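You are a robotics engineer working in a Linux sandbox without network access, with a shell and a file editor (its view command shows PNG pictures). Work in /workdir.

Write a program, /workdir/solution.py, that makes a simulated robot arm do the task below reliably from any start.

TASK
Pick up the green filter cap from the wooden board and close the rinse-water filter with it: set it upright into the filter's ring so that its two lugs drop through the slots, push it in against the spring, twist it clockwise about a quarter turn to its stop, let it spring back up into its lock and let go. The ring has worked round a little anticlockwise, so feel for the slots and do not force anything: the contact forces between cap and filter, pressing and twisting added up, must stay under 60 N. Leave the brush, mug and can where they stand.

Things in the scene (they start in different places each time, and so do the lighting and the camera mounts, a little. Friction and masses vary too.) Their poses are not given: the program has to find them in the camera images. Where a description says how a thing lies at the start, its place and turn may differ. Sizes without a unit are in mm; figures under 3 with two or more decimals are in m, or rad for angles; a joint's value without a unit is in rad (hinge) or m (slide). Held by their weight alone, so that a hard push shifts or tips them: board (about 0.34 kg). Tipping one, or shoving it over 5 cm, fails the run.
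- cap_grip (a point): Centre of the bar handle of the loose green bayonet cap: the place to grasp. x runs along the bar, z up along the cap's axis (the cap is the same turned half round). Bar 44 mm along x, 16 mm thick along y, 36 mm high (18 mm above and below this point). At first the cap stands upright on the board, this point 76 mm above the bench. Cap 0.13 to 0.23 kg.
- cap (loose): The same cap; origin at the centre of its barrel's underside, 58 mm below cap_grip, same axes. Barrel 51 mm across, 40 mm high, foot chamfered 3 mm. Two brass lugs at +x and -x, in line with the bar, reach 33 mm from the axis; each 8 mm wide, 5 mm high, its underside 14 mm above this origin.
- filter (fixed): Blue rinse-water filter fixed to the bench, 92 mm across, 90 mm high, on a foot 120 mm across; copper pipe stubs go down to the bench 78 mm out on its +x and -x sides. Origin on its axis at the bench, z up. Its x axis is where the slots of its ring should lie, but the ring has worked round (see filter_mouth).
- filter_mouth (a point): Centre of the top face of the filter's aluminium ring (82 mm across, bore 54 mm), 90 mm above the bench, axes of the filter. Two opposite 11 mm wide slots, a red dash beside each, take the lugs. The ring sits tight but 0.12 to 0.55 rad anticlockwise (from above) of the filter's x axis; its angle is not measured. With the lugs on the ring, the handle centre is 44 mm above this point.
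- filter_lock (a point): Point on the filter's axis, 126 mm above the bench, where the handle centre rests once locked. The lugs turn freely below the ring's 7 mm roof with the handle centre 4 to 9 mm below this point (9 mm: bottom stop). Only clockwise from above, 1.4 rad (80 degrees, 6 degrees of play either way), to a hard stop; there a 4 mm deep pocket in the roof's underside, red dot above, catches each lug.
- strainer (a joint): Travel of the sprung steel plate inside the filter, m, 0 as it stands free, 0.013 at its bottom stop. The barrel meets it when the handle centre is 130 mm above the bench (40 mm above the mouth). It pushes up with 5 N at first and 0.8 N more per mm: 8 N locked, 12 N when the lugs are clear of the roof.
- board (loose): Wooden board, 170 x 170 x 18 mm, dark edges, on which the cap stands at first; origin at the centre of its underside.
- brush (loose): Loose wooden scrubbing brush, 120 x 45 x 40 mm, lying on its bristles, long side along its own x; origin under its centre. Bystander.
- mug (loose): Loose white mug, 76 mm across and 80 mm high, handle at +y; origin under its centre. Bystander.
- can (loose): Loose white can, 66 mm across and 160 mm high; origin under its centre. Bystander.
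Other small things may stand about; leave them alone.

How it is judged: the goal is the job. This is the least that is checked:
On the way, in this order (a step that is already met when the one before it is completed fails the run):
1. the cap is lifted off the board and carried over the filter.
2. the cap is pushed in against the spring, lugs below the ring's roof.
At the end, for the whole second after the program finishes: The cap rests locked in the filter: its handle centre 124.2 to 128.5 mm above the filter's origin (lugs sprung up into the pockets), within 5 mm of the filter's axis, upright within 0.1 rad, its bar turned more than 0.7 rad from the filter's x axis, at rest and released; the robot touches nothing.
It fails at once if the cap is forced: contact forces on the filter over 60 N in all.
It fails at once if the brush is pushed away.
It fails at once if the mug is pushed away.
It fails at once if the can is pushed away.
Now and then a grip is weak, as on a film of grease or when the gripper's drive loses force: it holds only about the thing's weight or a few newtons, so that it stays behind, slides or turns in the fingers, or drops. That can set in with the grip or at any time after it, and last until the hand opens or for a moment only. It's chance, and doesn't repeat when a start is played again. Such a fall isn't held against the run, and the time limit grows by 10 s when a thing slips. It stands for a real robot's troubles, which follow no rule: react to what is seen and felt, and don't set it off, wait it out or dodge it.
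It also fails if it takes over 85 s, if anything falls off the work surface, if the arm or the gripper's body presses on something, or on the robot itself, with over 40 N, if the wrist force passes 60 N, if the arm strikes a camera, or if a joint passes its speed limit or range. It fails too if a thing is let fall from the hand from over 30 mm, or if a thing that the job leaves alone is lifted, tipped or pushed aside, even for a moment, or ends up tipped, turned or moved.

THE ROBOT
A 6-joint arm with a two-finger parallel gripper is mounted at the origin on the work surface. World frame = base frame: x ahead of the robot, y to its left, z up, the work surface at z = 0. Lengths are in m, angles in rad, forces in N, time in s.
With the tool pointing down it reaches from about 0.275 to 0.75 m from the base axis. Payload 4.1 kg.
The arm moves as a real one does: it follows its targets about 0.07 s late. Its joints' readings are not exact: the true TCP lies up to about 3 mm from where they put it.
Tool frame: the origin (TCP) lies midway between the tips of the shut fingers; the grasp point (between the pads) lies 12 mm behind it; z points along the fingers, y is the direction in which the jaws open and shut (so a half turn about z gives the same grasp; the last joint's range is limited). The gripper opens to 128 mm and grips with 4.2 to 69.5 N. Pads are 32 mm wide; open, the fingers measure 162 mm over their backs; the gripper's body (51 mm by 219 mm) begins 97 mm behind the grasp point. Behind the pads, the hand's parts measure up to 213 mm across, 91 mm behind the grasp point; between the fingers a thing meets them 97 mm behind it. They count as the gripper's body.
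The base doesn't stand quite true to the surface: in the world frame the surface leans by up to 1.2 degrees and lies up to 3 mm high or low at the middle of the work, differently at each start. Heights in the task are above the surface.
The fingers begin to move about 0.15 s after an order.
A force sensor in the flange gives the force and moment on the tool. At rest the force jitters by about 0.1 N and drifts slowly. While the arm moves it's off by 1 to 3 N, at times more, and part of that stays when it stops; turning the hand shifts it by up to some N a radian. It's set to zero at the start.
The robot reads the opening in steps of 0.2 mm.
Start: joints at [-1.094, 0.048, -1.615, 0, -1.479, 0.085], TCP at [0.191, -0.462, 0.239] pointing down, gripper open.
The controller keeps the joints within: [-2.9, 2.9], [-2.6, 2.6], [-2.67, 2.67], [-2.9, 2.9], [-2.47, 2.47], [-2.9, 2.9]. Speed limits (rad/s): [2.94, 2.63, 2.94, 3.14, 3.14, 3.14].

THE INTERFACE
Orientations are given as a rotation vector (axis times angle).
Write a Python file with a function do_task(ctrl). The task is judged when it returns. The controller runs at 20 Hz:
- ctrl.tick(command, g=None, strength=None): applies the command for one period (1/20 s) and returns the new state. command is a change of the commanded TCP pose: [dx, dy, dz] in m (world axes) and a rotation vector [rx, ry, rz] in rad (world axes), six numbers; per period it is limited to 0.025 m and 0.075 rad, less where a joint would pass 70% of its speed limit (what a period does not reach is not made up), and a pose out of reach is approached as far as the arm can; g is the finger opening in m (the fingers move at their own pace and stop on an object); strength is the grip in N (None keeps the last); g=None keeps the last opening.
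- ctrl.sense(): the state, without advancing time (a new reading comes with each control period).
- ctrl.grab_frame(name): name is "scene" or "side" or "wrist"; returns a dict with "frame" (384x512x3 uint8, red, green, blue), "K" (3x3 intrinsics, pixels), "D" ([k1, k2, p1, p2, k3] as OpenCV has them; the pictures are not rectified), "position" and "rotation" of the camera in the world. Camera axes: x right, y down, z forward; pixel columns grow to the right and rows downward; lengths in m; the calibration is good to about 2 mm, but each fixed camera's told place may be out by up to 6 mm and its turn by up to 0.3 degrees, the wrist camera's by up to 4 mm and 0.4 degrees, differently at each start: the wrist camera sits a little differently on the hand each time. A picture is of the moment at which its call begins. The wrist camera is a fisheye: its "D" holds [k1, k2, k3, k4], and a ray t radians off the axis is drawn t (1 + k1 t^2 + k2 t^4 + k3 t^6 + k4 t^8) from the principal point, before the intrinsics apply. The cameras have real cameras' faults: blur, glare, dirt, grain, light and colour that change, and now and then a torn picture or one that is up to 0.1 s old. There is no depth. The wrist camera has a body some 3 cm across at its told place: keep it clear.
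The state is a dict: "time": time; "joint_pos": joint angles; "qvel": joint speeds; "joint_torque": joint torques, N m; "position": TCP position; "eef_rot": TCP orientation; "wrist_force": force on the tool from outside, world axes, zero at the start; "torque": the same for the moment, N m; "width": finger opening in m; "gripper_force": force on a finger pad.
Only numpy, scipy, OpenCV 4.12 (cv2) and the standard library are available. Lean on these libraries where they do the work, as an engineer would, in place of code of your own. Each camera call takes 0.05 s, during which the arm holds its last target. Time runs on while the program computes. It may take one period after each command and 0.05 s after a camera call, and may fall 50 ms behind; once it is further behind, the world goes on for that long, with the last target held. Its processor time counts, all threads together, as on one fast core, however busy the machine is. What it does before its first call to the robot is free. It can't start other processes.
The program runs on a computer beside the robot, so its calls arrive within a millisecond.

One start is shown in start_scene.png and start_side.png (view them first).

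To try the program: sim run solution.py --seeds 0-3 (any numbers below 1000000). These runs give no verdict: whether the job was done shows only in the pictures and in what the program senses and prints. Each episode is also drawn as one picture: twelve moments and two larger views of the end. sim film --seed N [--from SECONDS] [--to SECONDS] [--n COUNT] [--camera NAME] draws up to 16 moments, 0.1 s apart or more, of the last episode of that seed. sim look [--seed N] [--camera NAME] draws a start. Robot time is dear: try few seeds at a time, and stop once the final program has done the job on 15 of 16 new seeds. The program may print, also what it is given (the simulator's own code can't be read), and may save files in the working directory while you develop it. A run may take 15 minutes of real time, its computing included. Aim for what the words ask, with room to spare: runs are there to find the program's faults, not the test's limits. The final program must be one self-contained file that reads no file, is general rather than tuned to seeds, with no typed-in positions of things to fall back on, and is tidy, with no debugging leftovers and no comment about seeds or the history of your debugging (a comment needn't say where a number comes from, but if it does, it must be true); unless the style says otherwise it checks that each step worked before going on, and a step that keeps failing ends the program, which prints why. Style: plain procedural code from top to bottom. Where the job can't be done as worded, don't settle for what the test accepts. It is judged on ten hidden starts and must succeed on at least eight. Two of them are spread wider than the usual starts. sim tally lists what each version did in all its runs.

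View /workdir/start_scene.png

View /workdir/start_side.png

```bash
cd /workdir; ls -la; sim --help; sim run --help; sim look --help; sim film --help; nproc; python3 -c "import numpy,scipy,cv2,sys;print(sys.version,numpy.__version__,scipy.__version__,cv2.__version__)"
```

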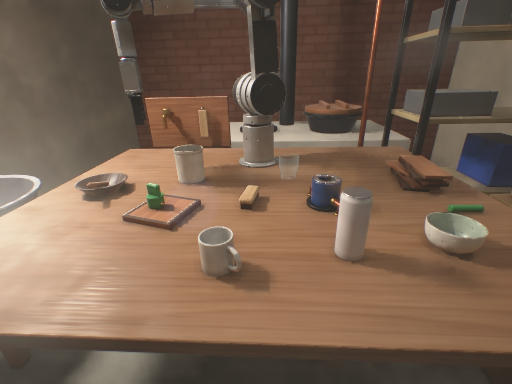

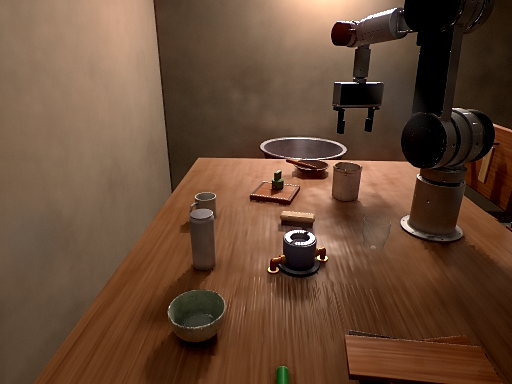

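```text
total 436
drwxr-xr-x  3 agent agent   4096 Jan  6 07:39 .
drwxr-xr-x 23 root  root    4096 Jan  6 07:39 ..
drwxr-xr-x  2 agent agent   4096 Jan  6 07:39 pics
-rw-r--r--  1 agent agent 178422 Jan  1  1970 start_scene.png
-rw-r--r--  1 agent agent 253881 Jan  1  1970 start_side.png
usage: sim [-h] {run,look,film,tally} ...

positional arguments:
  {run,look,film,tally}

options:
  -h, --help            show this help message and exit
usage: sim run [-h] [--seeds SEEDS] [--film] program

positional arguments:
  program

options:
  -h, --help     show this help message and exit
  --seeds SEEDS
  --film
usage: sim look [-h] [--seed SEED] [--camera CAMERA]

options:
  -h, --help       show this help message and exit
  --seed SEED
  --camera CAMERA
usage: sim film [-h] [--seed SEED] [--from START] [--to STOP] [--n N]
                [--camera CAMERA]

options:
  -h, --help       show this help message and exit
  --seed SEED
  --from START
  --to STOP
  --n N
  --camera CAMERA
4
3.13.15 (main, Aug  5 2026, 12:25:43) [GCC 15.3.0] 2.3.5 1.16.1 4.12.0
```

```bash
cd /workdir; for s in 1 2 3 4 5 6; do sim look --seed $s; done; sim look --seed 1 --camera wrist; ls pics
```

```text
picture: /workdir/pics/look_1.png
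picture: /workdir/pics/look_2.png
picture: /workdir/pics/look_3.png
picture: /workdir/pics/look_4.png
picture: /workdir/pics/look_5.png
picture: /workdir/pics/look_6.png
picture: /workdir/pics/look_7.png
look_1.png
look_2.png
look_3.png
look_4.png
look_5.png
look_6.png
look_7.png
```

```bash
cd /workdir; python3 -c "
import cv2,numpy as np
im=[cv2.imread(f'pics/look_{i}.png') for i in range(1,8)]
print([i.shape for i in im])
cv2.imwrite('m.png',np.vstack([np.hstack(im[0:3]),np.hstack(im[3:6])]))"
```

View /workdir/m.png

View /workdir/pics/look_7.png

```text
[(384, 512, 3), (384, 512, 3), (384, 512, 3), (384, 512, 3), (384, 512, 3), (384, 512, 3), (384, 512, 3)]
```

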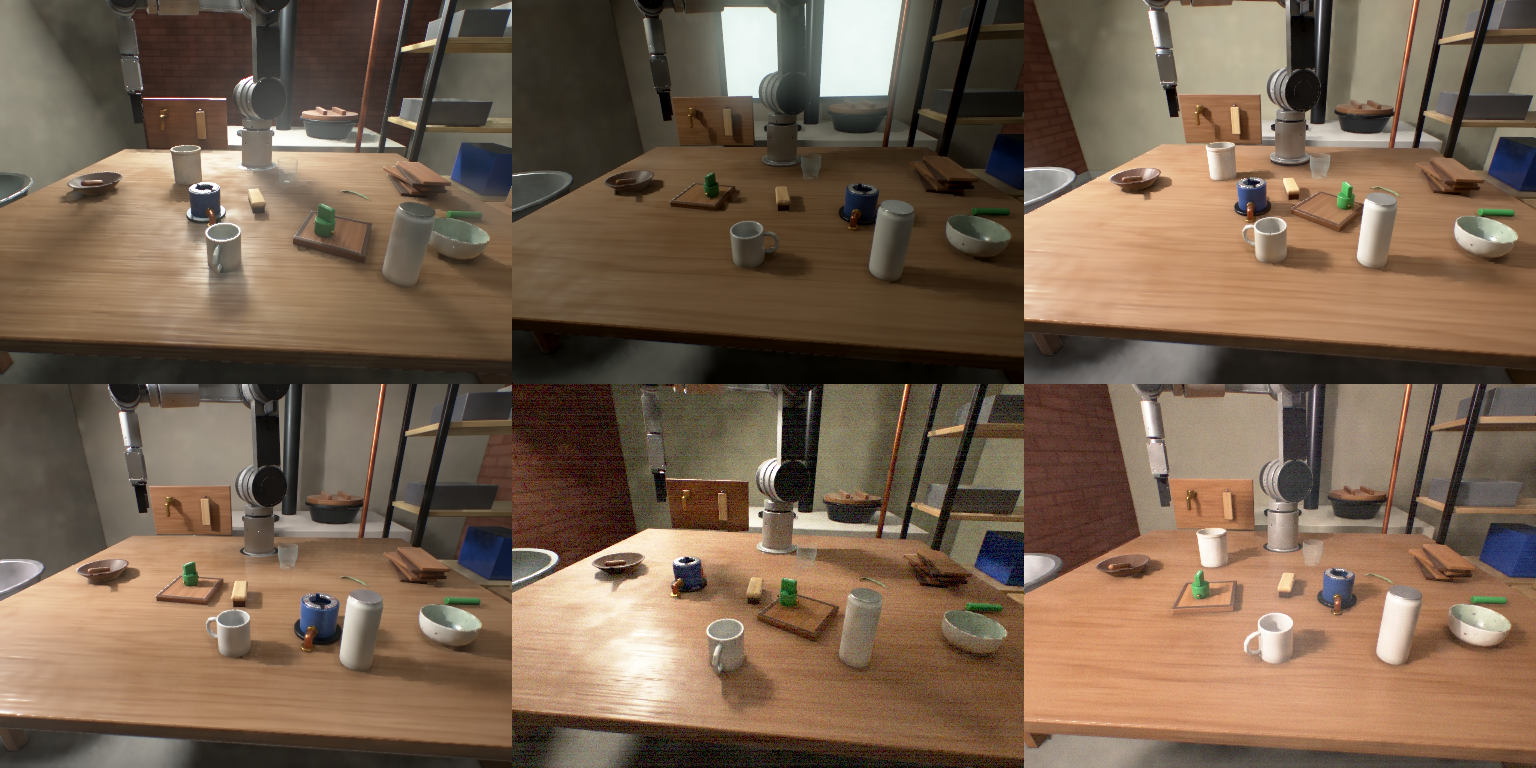

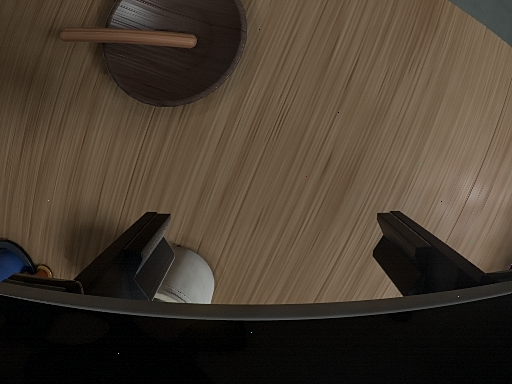

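```bash
cd /workdir; mkdir -p d; cat > p0.py <<'E'
import numpy as np, pickle, time, os
def do_task(ctrl):
    np.set_printoptions(precision=4,suppress=True)
    s=ctrl.sense(); print(s)
    out={}
    for n in ("scene","side","wrist"):
        f=ctrl.grab_frame(n); out[n]=f
        print(n,{k:v for k,v in f.items() if k!='frame'})
    out['s']=s
    pickle.dump(out,open('d/start_%d.pkl'%len(os.listdir('d')),'wb'))
E
sim run p0.py --seeds 1-2; ls d pics
```

```bash
cd /workdir; for s in 1 2 3 4 5 6; do sim look --seed $s --camera side; done; ls pics
```

```text
seed 1: ran (1.45 s)
  peaks (forces smoothed over 0.04 s; joint_speed as a share of its limit): {'wrist_N': 0.05, 'joint_speed': 0.0}
  printed:
    {'time': 0.0, 'joint_pos': array([-1.0941,  0.0486, -1.6156,  0.0001, -1.4789,  0.0849]), 'qvel': array([-0.0008,  0.0008, -0.0033, -0.0003,  0.0044,  0.0034]), 'joint_torque': array([  0.4593, -32.6377,  30.2952,  -1.314 ,   0.0596,   0.0045]), 'position': array([ 0.1907, -0.4616,  0.2378]), 'eef_rot': array([-2.6107,  1.7461,  0.0021]), 'wrist_force': array([0., 0., 0.]), 'torque': array([0.0108, 0.0072, 0.0041]), 'gripper_force': 0.0, 'width': 0.128421}
    scene {'K': array([[265.7067,   0.    , 255.5   ],
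           [  0.    , 265.7067, 191.5   ],
           [  0.    ,   0.    ,   1.    ]]), 'D': array([0.0016, 0.    , 0.    , 0.    , 0.    ]), 'position': array([1.2657, 0.0469, 0.3635]), 'rotation': array([-1.4503, -1.5229,  1.0235])}
    side {'K': array([[345.12  ,   0.    , 263.2173],
           [  0.    , 344.7467, 191.98  ],
           [  0.    ,   0.    ,   1.    ]]), 'D': array([-0.0546,  0.0641,  0.0003, -0.    , -0.0207]), 'position': array([0.5603, 1.0648, 0.5647]), 'rotation': array([-0.0169,  2.6234, -1.7076])}
    wrist {'K': array([[335.44,   0.  , 255.5 ],
           [  0.  , 335.2 , 191.5 ],
           [  0.  ,   0.  ,   1.  ]]), 'D': array([-0.012,  0.   ,  0.   ,  0.   ]), 'position': array([ 0.2327, -0.5229,  0.4308]), 'rotation': array([ 0.5989, -3.0149, -0.3605])}
seed 2: ran (1.45 s)
  peaks (forces smoothed over 0.04 s; joint_speed as a share of its limit): {'wrist_N': 0.1, 'joint_speed': 0.0}
  printed:
    {'time': 0.0, 'joint_pos': array([-1.0941,  0.0486, -1.6156,  0.0001, -1.479 ,  0.0849]), 'qvel': array([-0.0012, -0.0015,  0.0027,  0.0011,  0.0025, -0.0032]), 'joint_torque': array([ -0.3894, -32.4576,  30.3228,  -1.4282,   0.0762,  -0.0035]), 'position': array([ 0.1907, -0.4616,  0.2378]), 'eef_rot': array([-2.6107,  1.7461,  0.0021]), 'wrist_force': array([0., 0., 0.]), 'torque': array([-0.0002,  0.0016,  0.0012]), 'gripper_force': 0.0, 'width': 0.128421}
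    scene {'K': array([[265.7067,   0.    , 255.5   ],
           [  0.    , 265.7067, 191.5   ],
           [  0.    ,   0.    ,   1.    ]]), 'D': array([0.0016, 0.    , 0.    , 0.    , 0.    ]), 'position': array([1.2747, 0.0685, 0.402 ]), 'rotation': array([-1.4553, -1.6055,  1.0428])}
    side {'K': array([[345.12  ,   0.    , 263.2173],
           [  0.    , 344.7467, 191.98  ],
           [  0.    ,   0.    ,   1.    ]]), 'D': array([-0.0546,  0.0641,  0.0003, -0.    , -0.0207]), 'position': array([0.5451, 1.0599, 0.6015]), 'rotation': array([-0.06  ,  2.6342, -1.6654])}
    wrist {'K': array([[335.44,   0.  , 255.5 ],
           [  0.  , 335.2 , 191.5 ],
           [  0.  ,   0.  ,   1.  ]]), 'D': array([-0.012,  0.   ,  0.   ,  0.   ]), 'position': array([ 0.2327, -0.5229,  0.4308]), 'rotation': array([ 0.5989, -3.0149, -0.3605])}
2 run
d:
start_0.pkl
start_1.pkl

pics:
look_1.png
look_2.png
look_3.png
look_4.png
look_5.png
look_6.png
look_7.png
```

```text
picture: /workdir/pics/look_8.png
picture: /workdir/pics/look_9.png
picture: /workdir/pics/look_10.png
picture: /workdir/pics/look_11.png
picture: /workdir/pics/look_12.png
picture: /workdir/pics/look_13.png
look_1.png
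look_10.png
look_11.png
look_12.png
look_13.png
look_2.png
look_3.png
look_4.png
look_5.png
look_6.png
look_7.png
look_8.png
look_9.png
```

```bash
cd /workdir; python3 -c "
import cv2,numpy as np,pickle
from scipy.spatial.transform import Rotation as R
im=[cv2.imread(f'pics/look_{i}.png') for i in range(8,14)]
cv2.imwrite('m.png',np.vstack([np.hstack(im[0:3]),np.hstack(im[3:6])]))
d=pickle.load(open('d/start_0.pkl','rb'))
Rt=R.from_rotvec(d['s']['eef_rot']);Rc=R.from_rotvec(d['wrist']['rotation'])
np.set_printoptions(precision=4,suppress=True)
print(Rt.as_matrix());print(Rt.inv().apply(d['wrist']['position']-d['s']['position']));print((Rt.inv()*Rc).as_matrix())
"
```

View /workdir/m.png

```text
[[ 0.3819 -0.9242 -0.0006]
 [-0.9242 -0.3819  0.0014]
 [-0.0015  0.     -1.    ]]
[ 0.0724 -0.0154 -0.1931]
[[ 0.0005 -0.9722 -0.2344]
 [ 1.      0.0004  0.0004]
 [-0.0004 -0.2344  0.9722]]
```

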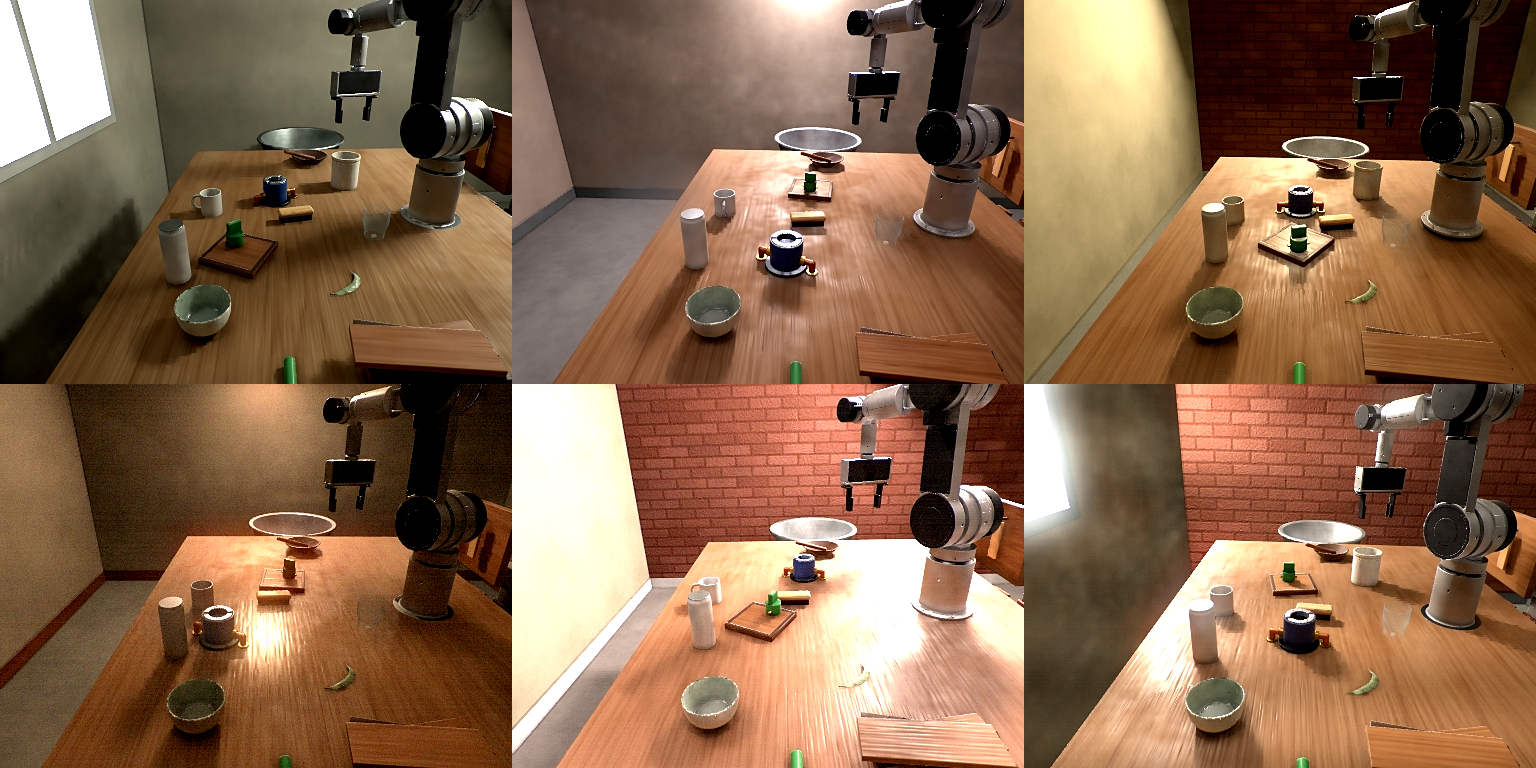

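```bash
cd /workdir; rm d/*; cat > p1.py <<'E'
import numpy as np, pickle, time, os, cv2
from scipy.spatial.transform import Rotation as Rot
def down(y): return Rot.from_euler('z',y)*Rot.from_euler('x',np.pi)
def proj(f,P,fish=False):
    p=Rot.from_rotvec(f['rotation']).inv().apply(P-f['position'])
    r=np.hypot(p[:,0],p[:,1]); t=np.arctan2(r,p[:,2])
    if fish: s=t*(1+f['D'][0]*t*t)/r
    else:
        s=1/p[:,2]; r2=(r*s)**2; s=s*(1+f['D'][0]*r2+f['D'][1]*r2**2+f['D'][4]*r2**3)
    return p[:,:2]*s[:,None]*[f['K'][0,0],f['K'][1,1]]+f['K'][:2,2]
def do_task(ctrl):
    s=ctrl.sense(); C={'p':s['position'].copy(),'R':Rot.from_rotvec(s['eef_rot']),'y':s['joint_pos'][0]-s['joint_pos'][5]}
    log=[];fr=[]
    def move(p,y):
        p=np.array(p);p0=C['p'].copy();y0=C['y']
        n=int(max(np.linalg.norm(p-p0)/0.016*1.5,abs(y-y0)/0.07*1.5,8))
        for i in range(1,n+7):
            u=min(i/n,1);u=u*u*(3-2*u)
            q=p0+(p-p0)*u;R=down(y0+(y-y0)*u)
            s=ctrl.tick(np.r_[q-C['p'],(R*C['R'].inv()).as_rotvec()]);C['p']=q;C['R']=R;log.append((s,q,y0+(y-y0)*u))
        C['y']=y
        print(round(s['time'],2),(s['position']-p).round(4),(Rot.from_rotvec(s['eef_rot'])*R.inv()).as_rotvec().round(4),s['wrist_force'].round(2),s['torque'].round(3),s['joint_pos'].round(2))
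    def shot(tag,n='wrist'):
        f=ctrl.grab_frame(n);f['tag']=tag;f['name']=n;f['s']=ctrl.sense();fr.append(f);return f
    a=shot('scene','scene');b=shot('side','side')
    move([0.42,0,0.36],0); w=shot('survey')
    X,Y=np.meshgrid(np.arange(.28,.75,.004),np.arange(-.42,.42,.004))
    def find(kind,z):
        tot=0
        for f in (a,b,w):
            im=cv2.GaussianBlur(f['frame'].astype(np.float32),(0,0),2)+8
            L=np.log(im)
            m=L[...,1]-np.maximum(L[...,0],L[...,2]) if kind=='g' else L[...,2]-np.maximum(L[...,0],L[...,1])
            uv=proj(f,np.c_[X.ravel(),Y.ravel(),np.full(X.size,z)],f is w).astype(np.float32)
            tot=tot+cv2.GaussianBlur(np.clip(cv2.remap(m,uv[:,0].reshape(X.shape),uv[:,1].reshape(X.shape),1),0,.5),(0,0),3)
        i=tot.argmax();print(kind,X.ravel()[i],Y.ravel()[i],tot.max());return np.array([X.ravel()[i],Y.ravel()[i]])
    cap=find('g',.055);fil=find('b',.05)
    def at(c,y,off,z): move([c[0]-off*np.cos(y),c[1]-off*np.sin(y),z],y)
    az=np.arctan2(fil[1],fil[0])
    for y in (-np.pi/2,0,np.pi/2):
        at(fil,az+y,.04,.19);shot('fil');shot('fil')
    az=np.arctan2(cap[1],cap[0])
    for y,o in ((np.pi/2,-.04),(0,-.04),(0,.06),(-np.pi/2,-.04)):
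        at(cap,az+y,o,.19);shot('cap');shot('cap')
    pickle.dump(dict(fr=fr,log=log,cap=cap,fil=fil),open('d/v_%d.pkl'%len(os.listdir('d')),'wb'))
E
sim run p1.py --seeds 1-5; cat > show.py <<'E'
import pickle,cv2,numpy as np,sys
rows=[]
for i in sys.argv[1:]:
    d=pickle.load(open(f'd/v_{i}.pkl','rb'));fr=d['fr']
    im=[fr[k]['frame'][...,::-1] for k in (2,3,5,9,11,13)]
    rows+= [np.hstack(im[:3]),np.hstack(im[3:])]
cv2.imwrite('m.png',np.vstack(rows))
E
python3 show.py 0 1
```

View /workdir/m.png

```text
seed 1: ran (18.0 s, 0.05 s of it while the program computed)
  peaks (forces smoothed over 0.04 s; joint_speed as a share of its limit): {'wrist_N': 3.46, 'joint_speed': 0.57}
  printed:
    2.85 [-0.0002 -0.0008  0.0008] [ 0.0002 -0.0017 -0.0007] [ 2.03  6.39 -0.12] [ 0.03  -0.     0.113] [ 0.1  -0.16 -1.56  0.   -1.74  0.1 ]
    g 0.6600000000000004 0.20000000000000057 1.091625
    b 0.5440000000000003 -0.13599999999999973 0.70569056
    5.15 [ 0.0001 -0.001   0.0015] [-0.0016 -0.0007 -0.0008] [-3.05 -0.63  0.84] [-0.012  0.012 -0.041] [-0.1   0.23 -1.51 -0.   -1.4   1.72]
    7.2 [ 0.0004 -0.0004  0.001 ] [-0.0009 -0.0019  0.0005] [3.03 4.8  0.15] [ 0.03  -0.014  0.095] [-0.16  0.12 -1.64 -0.   -1.38  0.08]
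    9.25 [ 0.0003 -0.0007  0.0005] [ 0.0016 -0.0003 -0.0003] [-3.06 10.54 -0.11] [0.034 0.018 0.129] [-0.24  0.24 -1.51  0.   -1.4  -1.57]
    11.65 [-0.0005 -0.0008  0.0015] [ 0.0018  0.0003 -0.0003] [-5.78  9.16  0.14] [0.027 0.038 0.102] [ 0.41  0.6  -1.02  0.   -1.51 -1.45]
    13.7 [ 0.0003 -0.0007  0.0005] [ 0.0007 -0.0012 -0.0004] [1.54 7.99 0.14] [ 0.03  -0.011  0.124] [ 0.35  0.74 -0.83  0.   -1.57  0.06]
    14.55 [ 0.0044  0.0011 -0.0014] [ 0.0005 -0.0014  0.0001] [ 2.24  8.42 -0.25] [ 0.056 -0.086  0.12 ] [ 0.36  0.43 -1.26 -0.   -1.44  0.07]
    16.6 [ 0.0002 -0.0004  0.0001] [-0.0016  0.0002  0.0001] [-0.53  0.19 -0.01] [-0.004 -0.014 -0.014] [ 0.3   0.61 -1.02 -0.   -1.51  1.57]
seed 2: ran (17.8 s)
  peaks (forces smoothed over 0.04 s; joint_speed as a share of its limit): {'wrist_N': 3.21, 'joint_speed': 0.47}
  printed:
    2.85 [-0.0002 -0.0008  0.0008] [ 0.0002 -0.0017 -0.0007] [-0.23  1.94 -0.01] [-0.026  0.01  -0.005] [ 0.1  -0.16 -1.56  0.   -1.74  0.1 ]
    g 0.4640000000000002 -0.2159999999999998 0.87160003
    b 0.5480000000000003 0.28400000000000064 0.8267352
    4.95 [-0.     -0.0007  0.0026] [-0.     -0.0027  0.0001] [ 0.19 -0.24  0.11] [0.007 0.008 0.006] [ 0.61  0.39 -1.32 -0.   -1.44  1.7 ]
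    7.0 [ 0.0003 -0.0009  0.0008] [ 0.0004 -0.0016 -0.0004] [-0.41  2.83 -0.27] [-0.023 -0.01   0.002] [ 0.55  0.27 -1.46 -0.   -1.41  0.07]
    9.05 [ 0.0004 -0.0002  0.0006] [0.0015 0.0005 0.0003] [-3.26  1.09 -0.29] [-0.014 -0.026  0.034] [ 0.48  0.39 -1.31  0.   -1.44 -1.57]
    11.45 [0.0003 0.0002 0.0005] [ 0.0017 -0.0005  0.0011] [-2.63  2.34  0.08] [-0.033 -0.031  0.011] [-0.28  0.1  -1.66  0.   -1.38 -1.41]
    13.5 [ 0.0006 -0.0001  0.0008] [-0.0005 -0.0017  0.0006] [-0.15  1.31  0.15] [-0.024  0.002 -0.018] [-0.36  0.21 -1.54  0.   -1.39  0.08]
    14.35 [ 0.0033 -0.0018 -0.0003] [ 0.0002  0.0012 -0.0003] [ 0.68  0.57 -0.33] [-0.038 -0.068 -0.005] [-0.34 -0.05 -1.82 -0.   -1.38  0.09]
    16.4 [ 0.0005 -0.0005  0.0009] [-0.0015  0.      0.0001] [-0.87 -1.11 -0.29] [-0.006 -0.011  0.023] [-0.43  0.1  -1.66 -0.   -1.38  1.58]
seed 3: ran (17.7 s)
  peaks (forces smoothed over 0.04 s; joint_speed as a share of its limit): {'wrist_N': 3.32, 'joint_speed': 0.48}
  printed:
    2.85 [-0.0002 -0.0008  0.0008] [ 0.0003 -0.0017 -0.0007] [-1.93 -0.22 -0.53] [-0.002  0.033 -0.006] [ 0.1  -0.16 -1.56  0.   -1.74  0.1 ]
    g 0.5240000000000002 0.18800000000000056 1.005721
    b 0.5240000000000002 -0.11199999999999971 0.47451246
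    5.1 [ 0.     -0.0009  0.0012] [-0.0014 -0.0003 -0.0008] [ 0.53 -1.17 -0.57] [ 0.005 -0.012  0.009] [-0.06  0.17 -1.58 -0.   -1.39  1.72]
    7.15 [ 0.0005 -0.0005  0.0012] [-0.0009 -0.0023  0.0005] [-1.56  0.15 -0.87] [ 0.002  0.03  -0.018] [-0.13  0.05 -1.71 -0.   -1.38  0.08]
    9.2 [ 0.0002 -0.0007  0.0004] [ 0.0016  0.     -0.0003] [-2.98 -1.5  -1.02] [-0.026  0.04   0.012] [-0.21  0.17 -1.58  0.   -1.39 -1.57]
    11.35 [ 0.0002 -0.0011  0.0011] [ 0.0018  0.0002 -0.001 ] [-2.49 -2.56 -1.  ] [-0.043  0.018  0.022] [ 0.49  0.22 -1.52  0.   -1.4  -1.43]
    13.4 [ 0.0004 -0.0008  0.0011] [ 0.0011 -0.002  -0.001 ] [-2.66 -0.17 -0.69] [-0.003  0.03   0.008] [ 0.41  0.33 -1.39  0.   -1.42  0.07]
    14.25 [ 0.0034  0.0013 -0.0007] [-0.0003  0.0004  0.0006] [-1.97  0.16 -1.11] [ 0.026 -0.034 -0.007] [ 0.43  0.07 -1.7  -0.   -1.38  0.08]
    16.3 [ 0.0003 -0.0006  0.0003] [-0.0015 -0.     -0.0003] [-0.21 -0.46 -0.13] [ 0.006  0.022 -0.014] [ 0.35  0.23 -1.52 -0.   -1.4   1.58]
seed 4: ran (17.35 s)
  peaks (forces smoothed over 0.04 s; joint_speed as a share of its limit): {'wrist_N': 3.23, 'joint_speed': 0.47}
  printed:
    2.85 [-0.0004 -0.0003  0.0003] [ 0.0002 -0.0007 -0.0007] [ 4.3  -0.81  0.25] [-0.033 -0.133  0.025] [ 0.1  -0.16 -1.56  0.   -1.74  0.1 ]
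    g 0.4560000000000002 -0.2079999999999998 0.7694755
    b 0.6600000000000004 0.16800000000000054 0.6220296
    4.85 [-0.0003 -0.0006  0.0026] [ 0.0005 -0.0025 -0.0005] [0.33 0.79 0.82] [ 0.022  0.003 -0.01 ] [ 0.37  0.57 -1.06 -0.   -1.5   1.69]
    6.9 [-0.0001  0.0001  0.0007] [-0.0001 -0.0011  0.0005] [ 6.52 -1.1   0.18] [-0.043 -0.199  0.068] [ 0.32  0.45 -1.23 -0.   -1.45  0.07]
    8.95 [ 0.0003 -0.0003  0.    ] [ 0.0003 -0.0002 -0.0002] [7.33 3.82 0.23] [ 0.118 -0.223  0.086] [ 0.25  0.58 -1.06  0.   -1.5  -1.57]
    11.0 [ 0.0001  0.0006 -0.0002] [0.0008 0.0006 0.0013] [ 7.77  2.21 -0.17] [ 0.063 -0.241  0.103] [-0.26  0.08 -1.69  0.   -1.38 -1.41]
    13.05 [0.0005 0.0002 0.0002] [-0.     -0.0009  0.0004] [ 2.58 -1.27  0.3 ] [-0.039 -0.086  0.024] [-0.35  0.18 -1.57  0.   -1.39  0.08]
    13.9 [ 0.0029 -0.0012 -0.0009] [ 0.0008  0.0026 -0.0003] [ 3.7  -1.12  0.04] [-0.063 -0.152  0.019] [-0.33 -0.08 -1.85 -0.   -1.38  0.1 ]
    15.95 [ 0.0002 -0.     -0.0002] [-0.0001  0.0006  0.    ] [-0.3   3.35 -0.2 ] [ 0.101  0.011 -0.003] [-0.42  0.08 -1.69 -0.   -1.38  1.58]
seed 5: ran (18.1 s)
  peaks (forces smoothed over 0.04 s; joint_speed as a share of its limit): {'wrist_N': 3.34, 'joint_speed': 0.47}
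  printed:
    2.85 [-0.0005 -0.0003  0.0003] [ 0.0002 -0.0006 -0.0007] [-2.21 -3.53  0.2 ] [-0.214  0.128  0.161] [ 0.1  -0.16 -1.56  0.   -1.74  0.1 ]
    g 0.5760000000000003 0.06000000000000044 1.2024584
    b 0.4760000000000002 -0.25199999999999984 0.96907115
    5.4 [-0.0003 -0.0002  0.0005] [-0.0004 -0.0002 -0.0005] [ 3.29 -0.48 -0.41] [-0.023 -0.2   -0.035] [-0.33  0.17 -1.58 -0.   -1.39  1.72]
    7.45 [ 0.0003 -0.      0.0007] [-0.0009 -0.0012  0.0005] [-1.63 -2.12 -0.32] [-0.129  0.076  0.065] [-0.4   0.06 -1.7  -0.   -1.38  0.09]
    9.5 [-0.0002 -0.0003 -0.0002] [ 0.0003  0.0002 -0.0003] [-0.32 -6.23  0.41] [-0.372  0.04   0.229] [-0.48  0.18 -1.58  0.   -1.39 -1.57]
    11.75 [-0.0003 -0.0005  0.0007] [ 0.0008 -0.0005 -0.0009] [ 0.68 -6.83  0.13] [-0.434 -0.046  0.224] [ 0.24  0.28 -1.45  0.   -1.41 -1.43]
    13.8 [ 0.0002 -0.0004  0.0007] [ 0.0005 -0.0013 -0.0009] [-2.13 -3.2  -0.37] [-0.219  0.128  0.15 ] [ 0.17  0.39 -1.31  0.   -1.43  0.07]
    14.65 [ 0.0039  0.0009 -0.0012] [-0.0003  0.0008  0.0005] [-0.63 -3.02  0.13] [-0.199  0.037  0.151] [ 0.19  0.13 -1.63 -0.   -1.38  0.08]
    16.7 [ 0.0002 -0.0002  0.0003] [-0.0004 -0.0004 -0.0003] [ 1.42 -0.13  0.17] [ 0.009 -0.106 -0.041] [ 0.11  0.29 -1.45 -0.   -1.41  1.58]
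seed 1 drawn, picture: /workdir/pics/film_7_1.png
seed 2 drawn, picture: /workdir/pics/film_7_2.png
seed 3 drawn, picture: /workdir/pics/film_7_3.png
seed 4 drawn, picture: /workdir/pics/film_7_4.png
seed 5 drawn, picture: /workdir/pics/film_7_5.png
5 run
```

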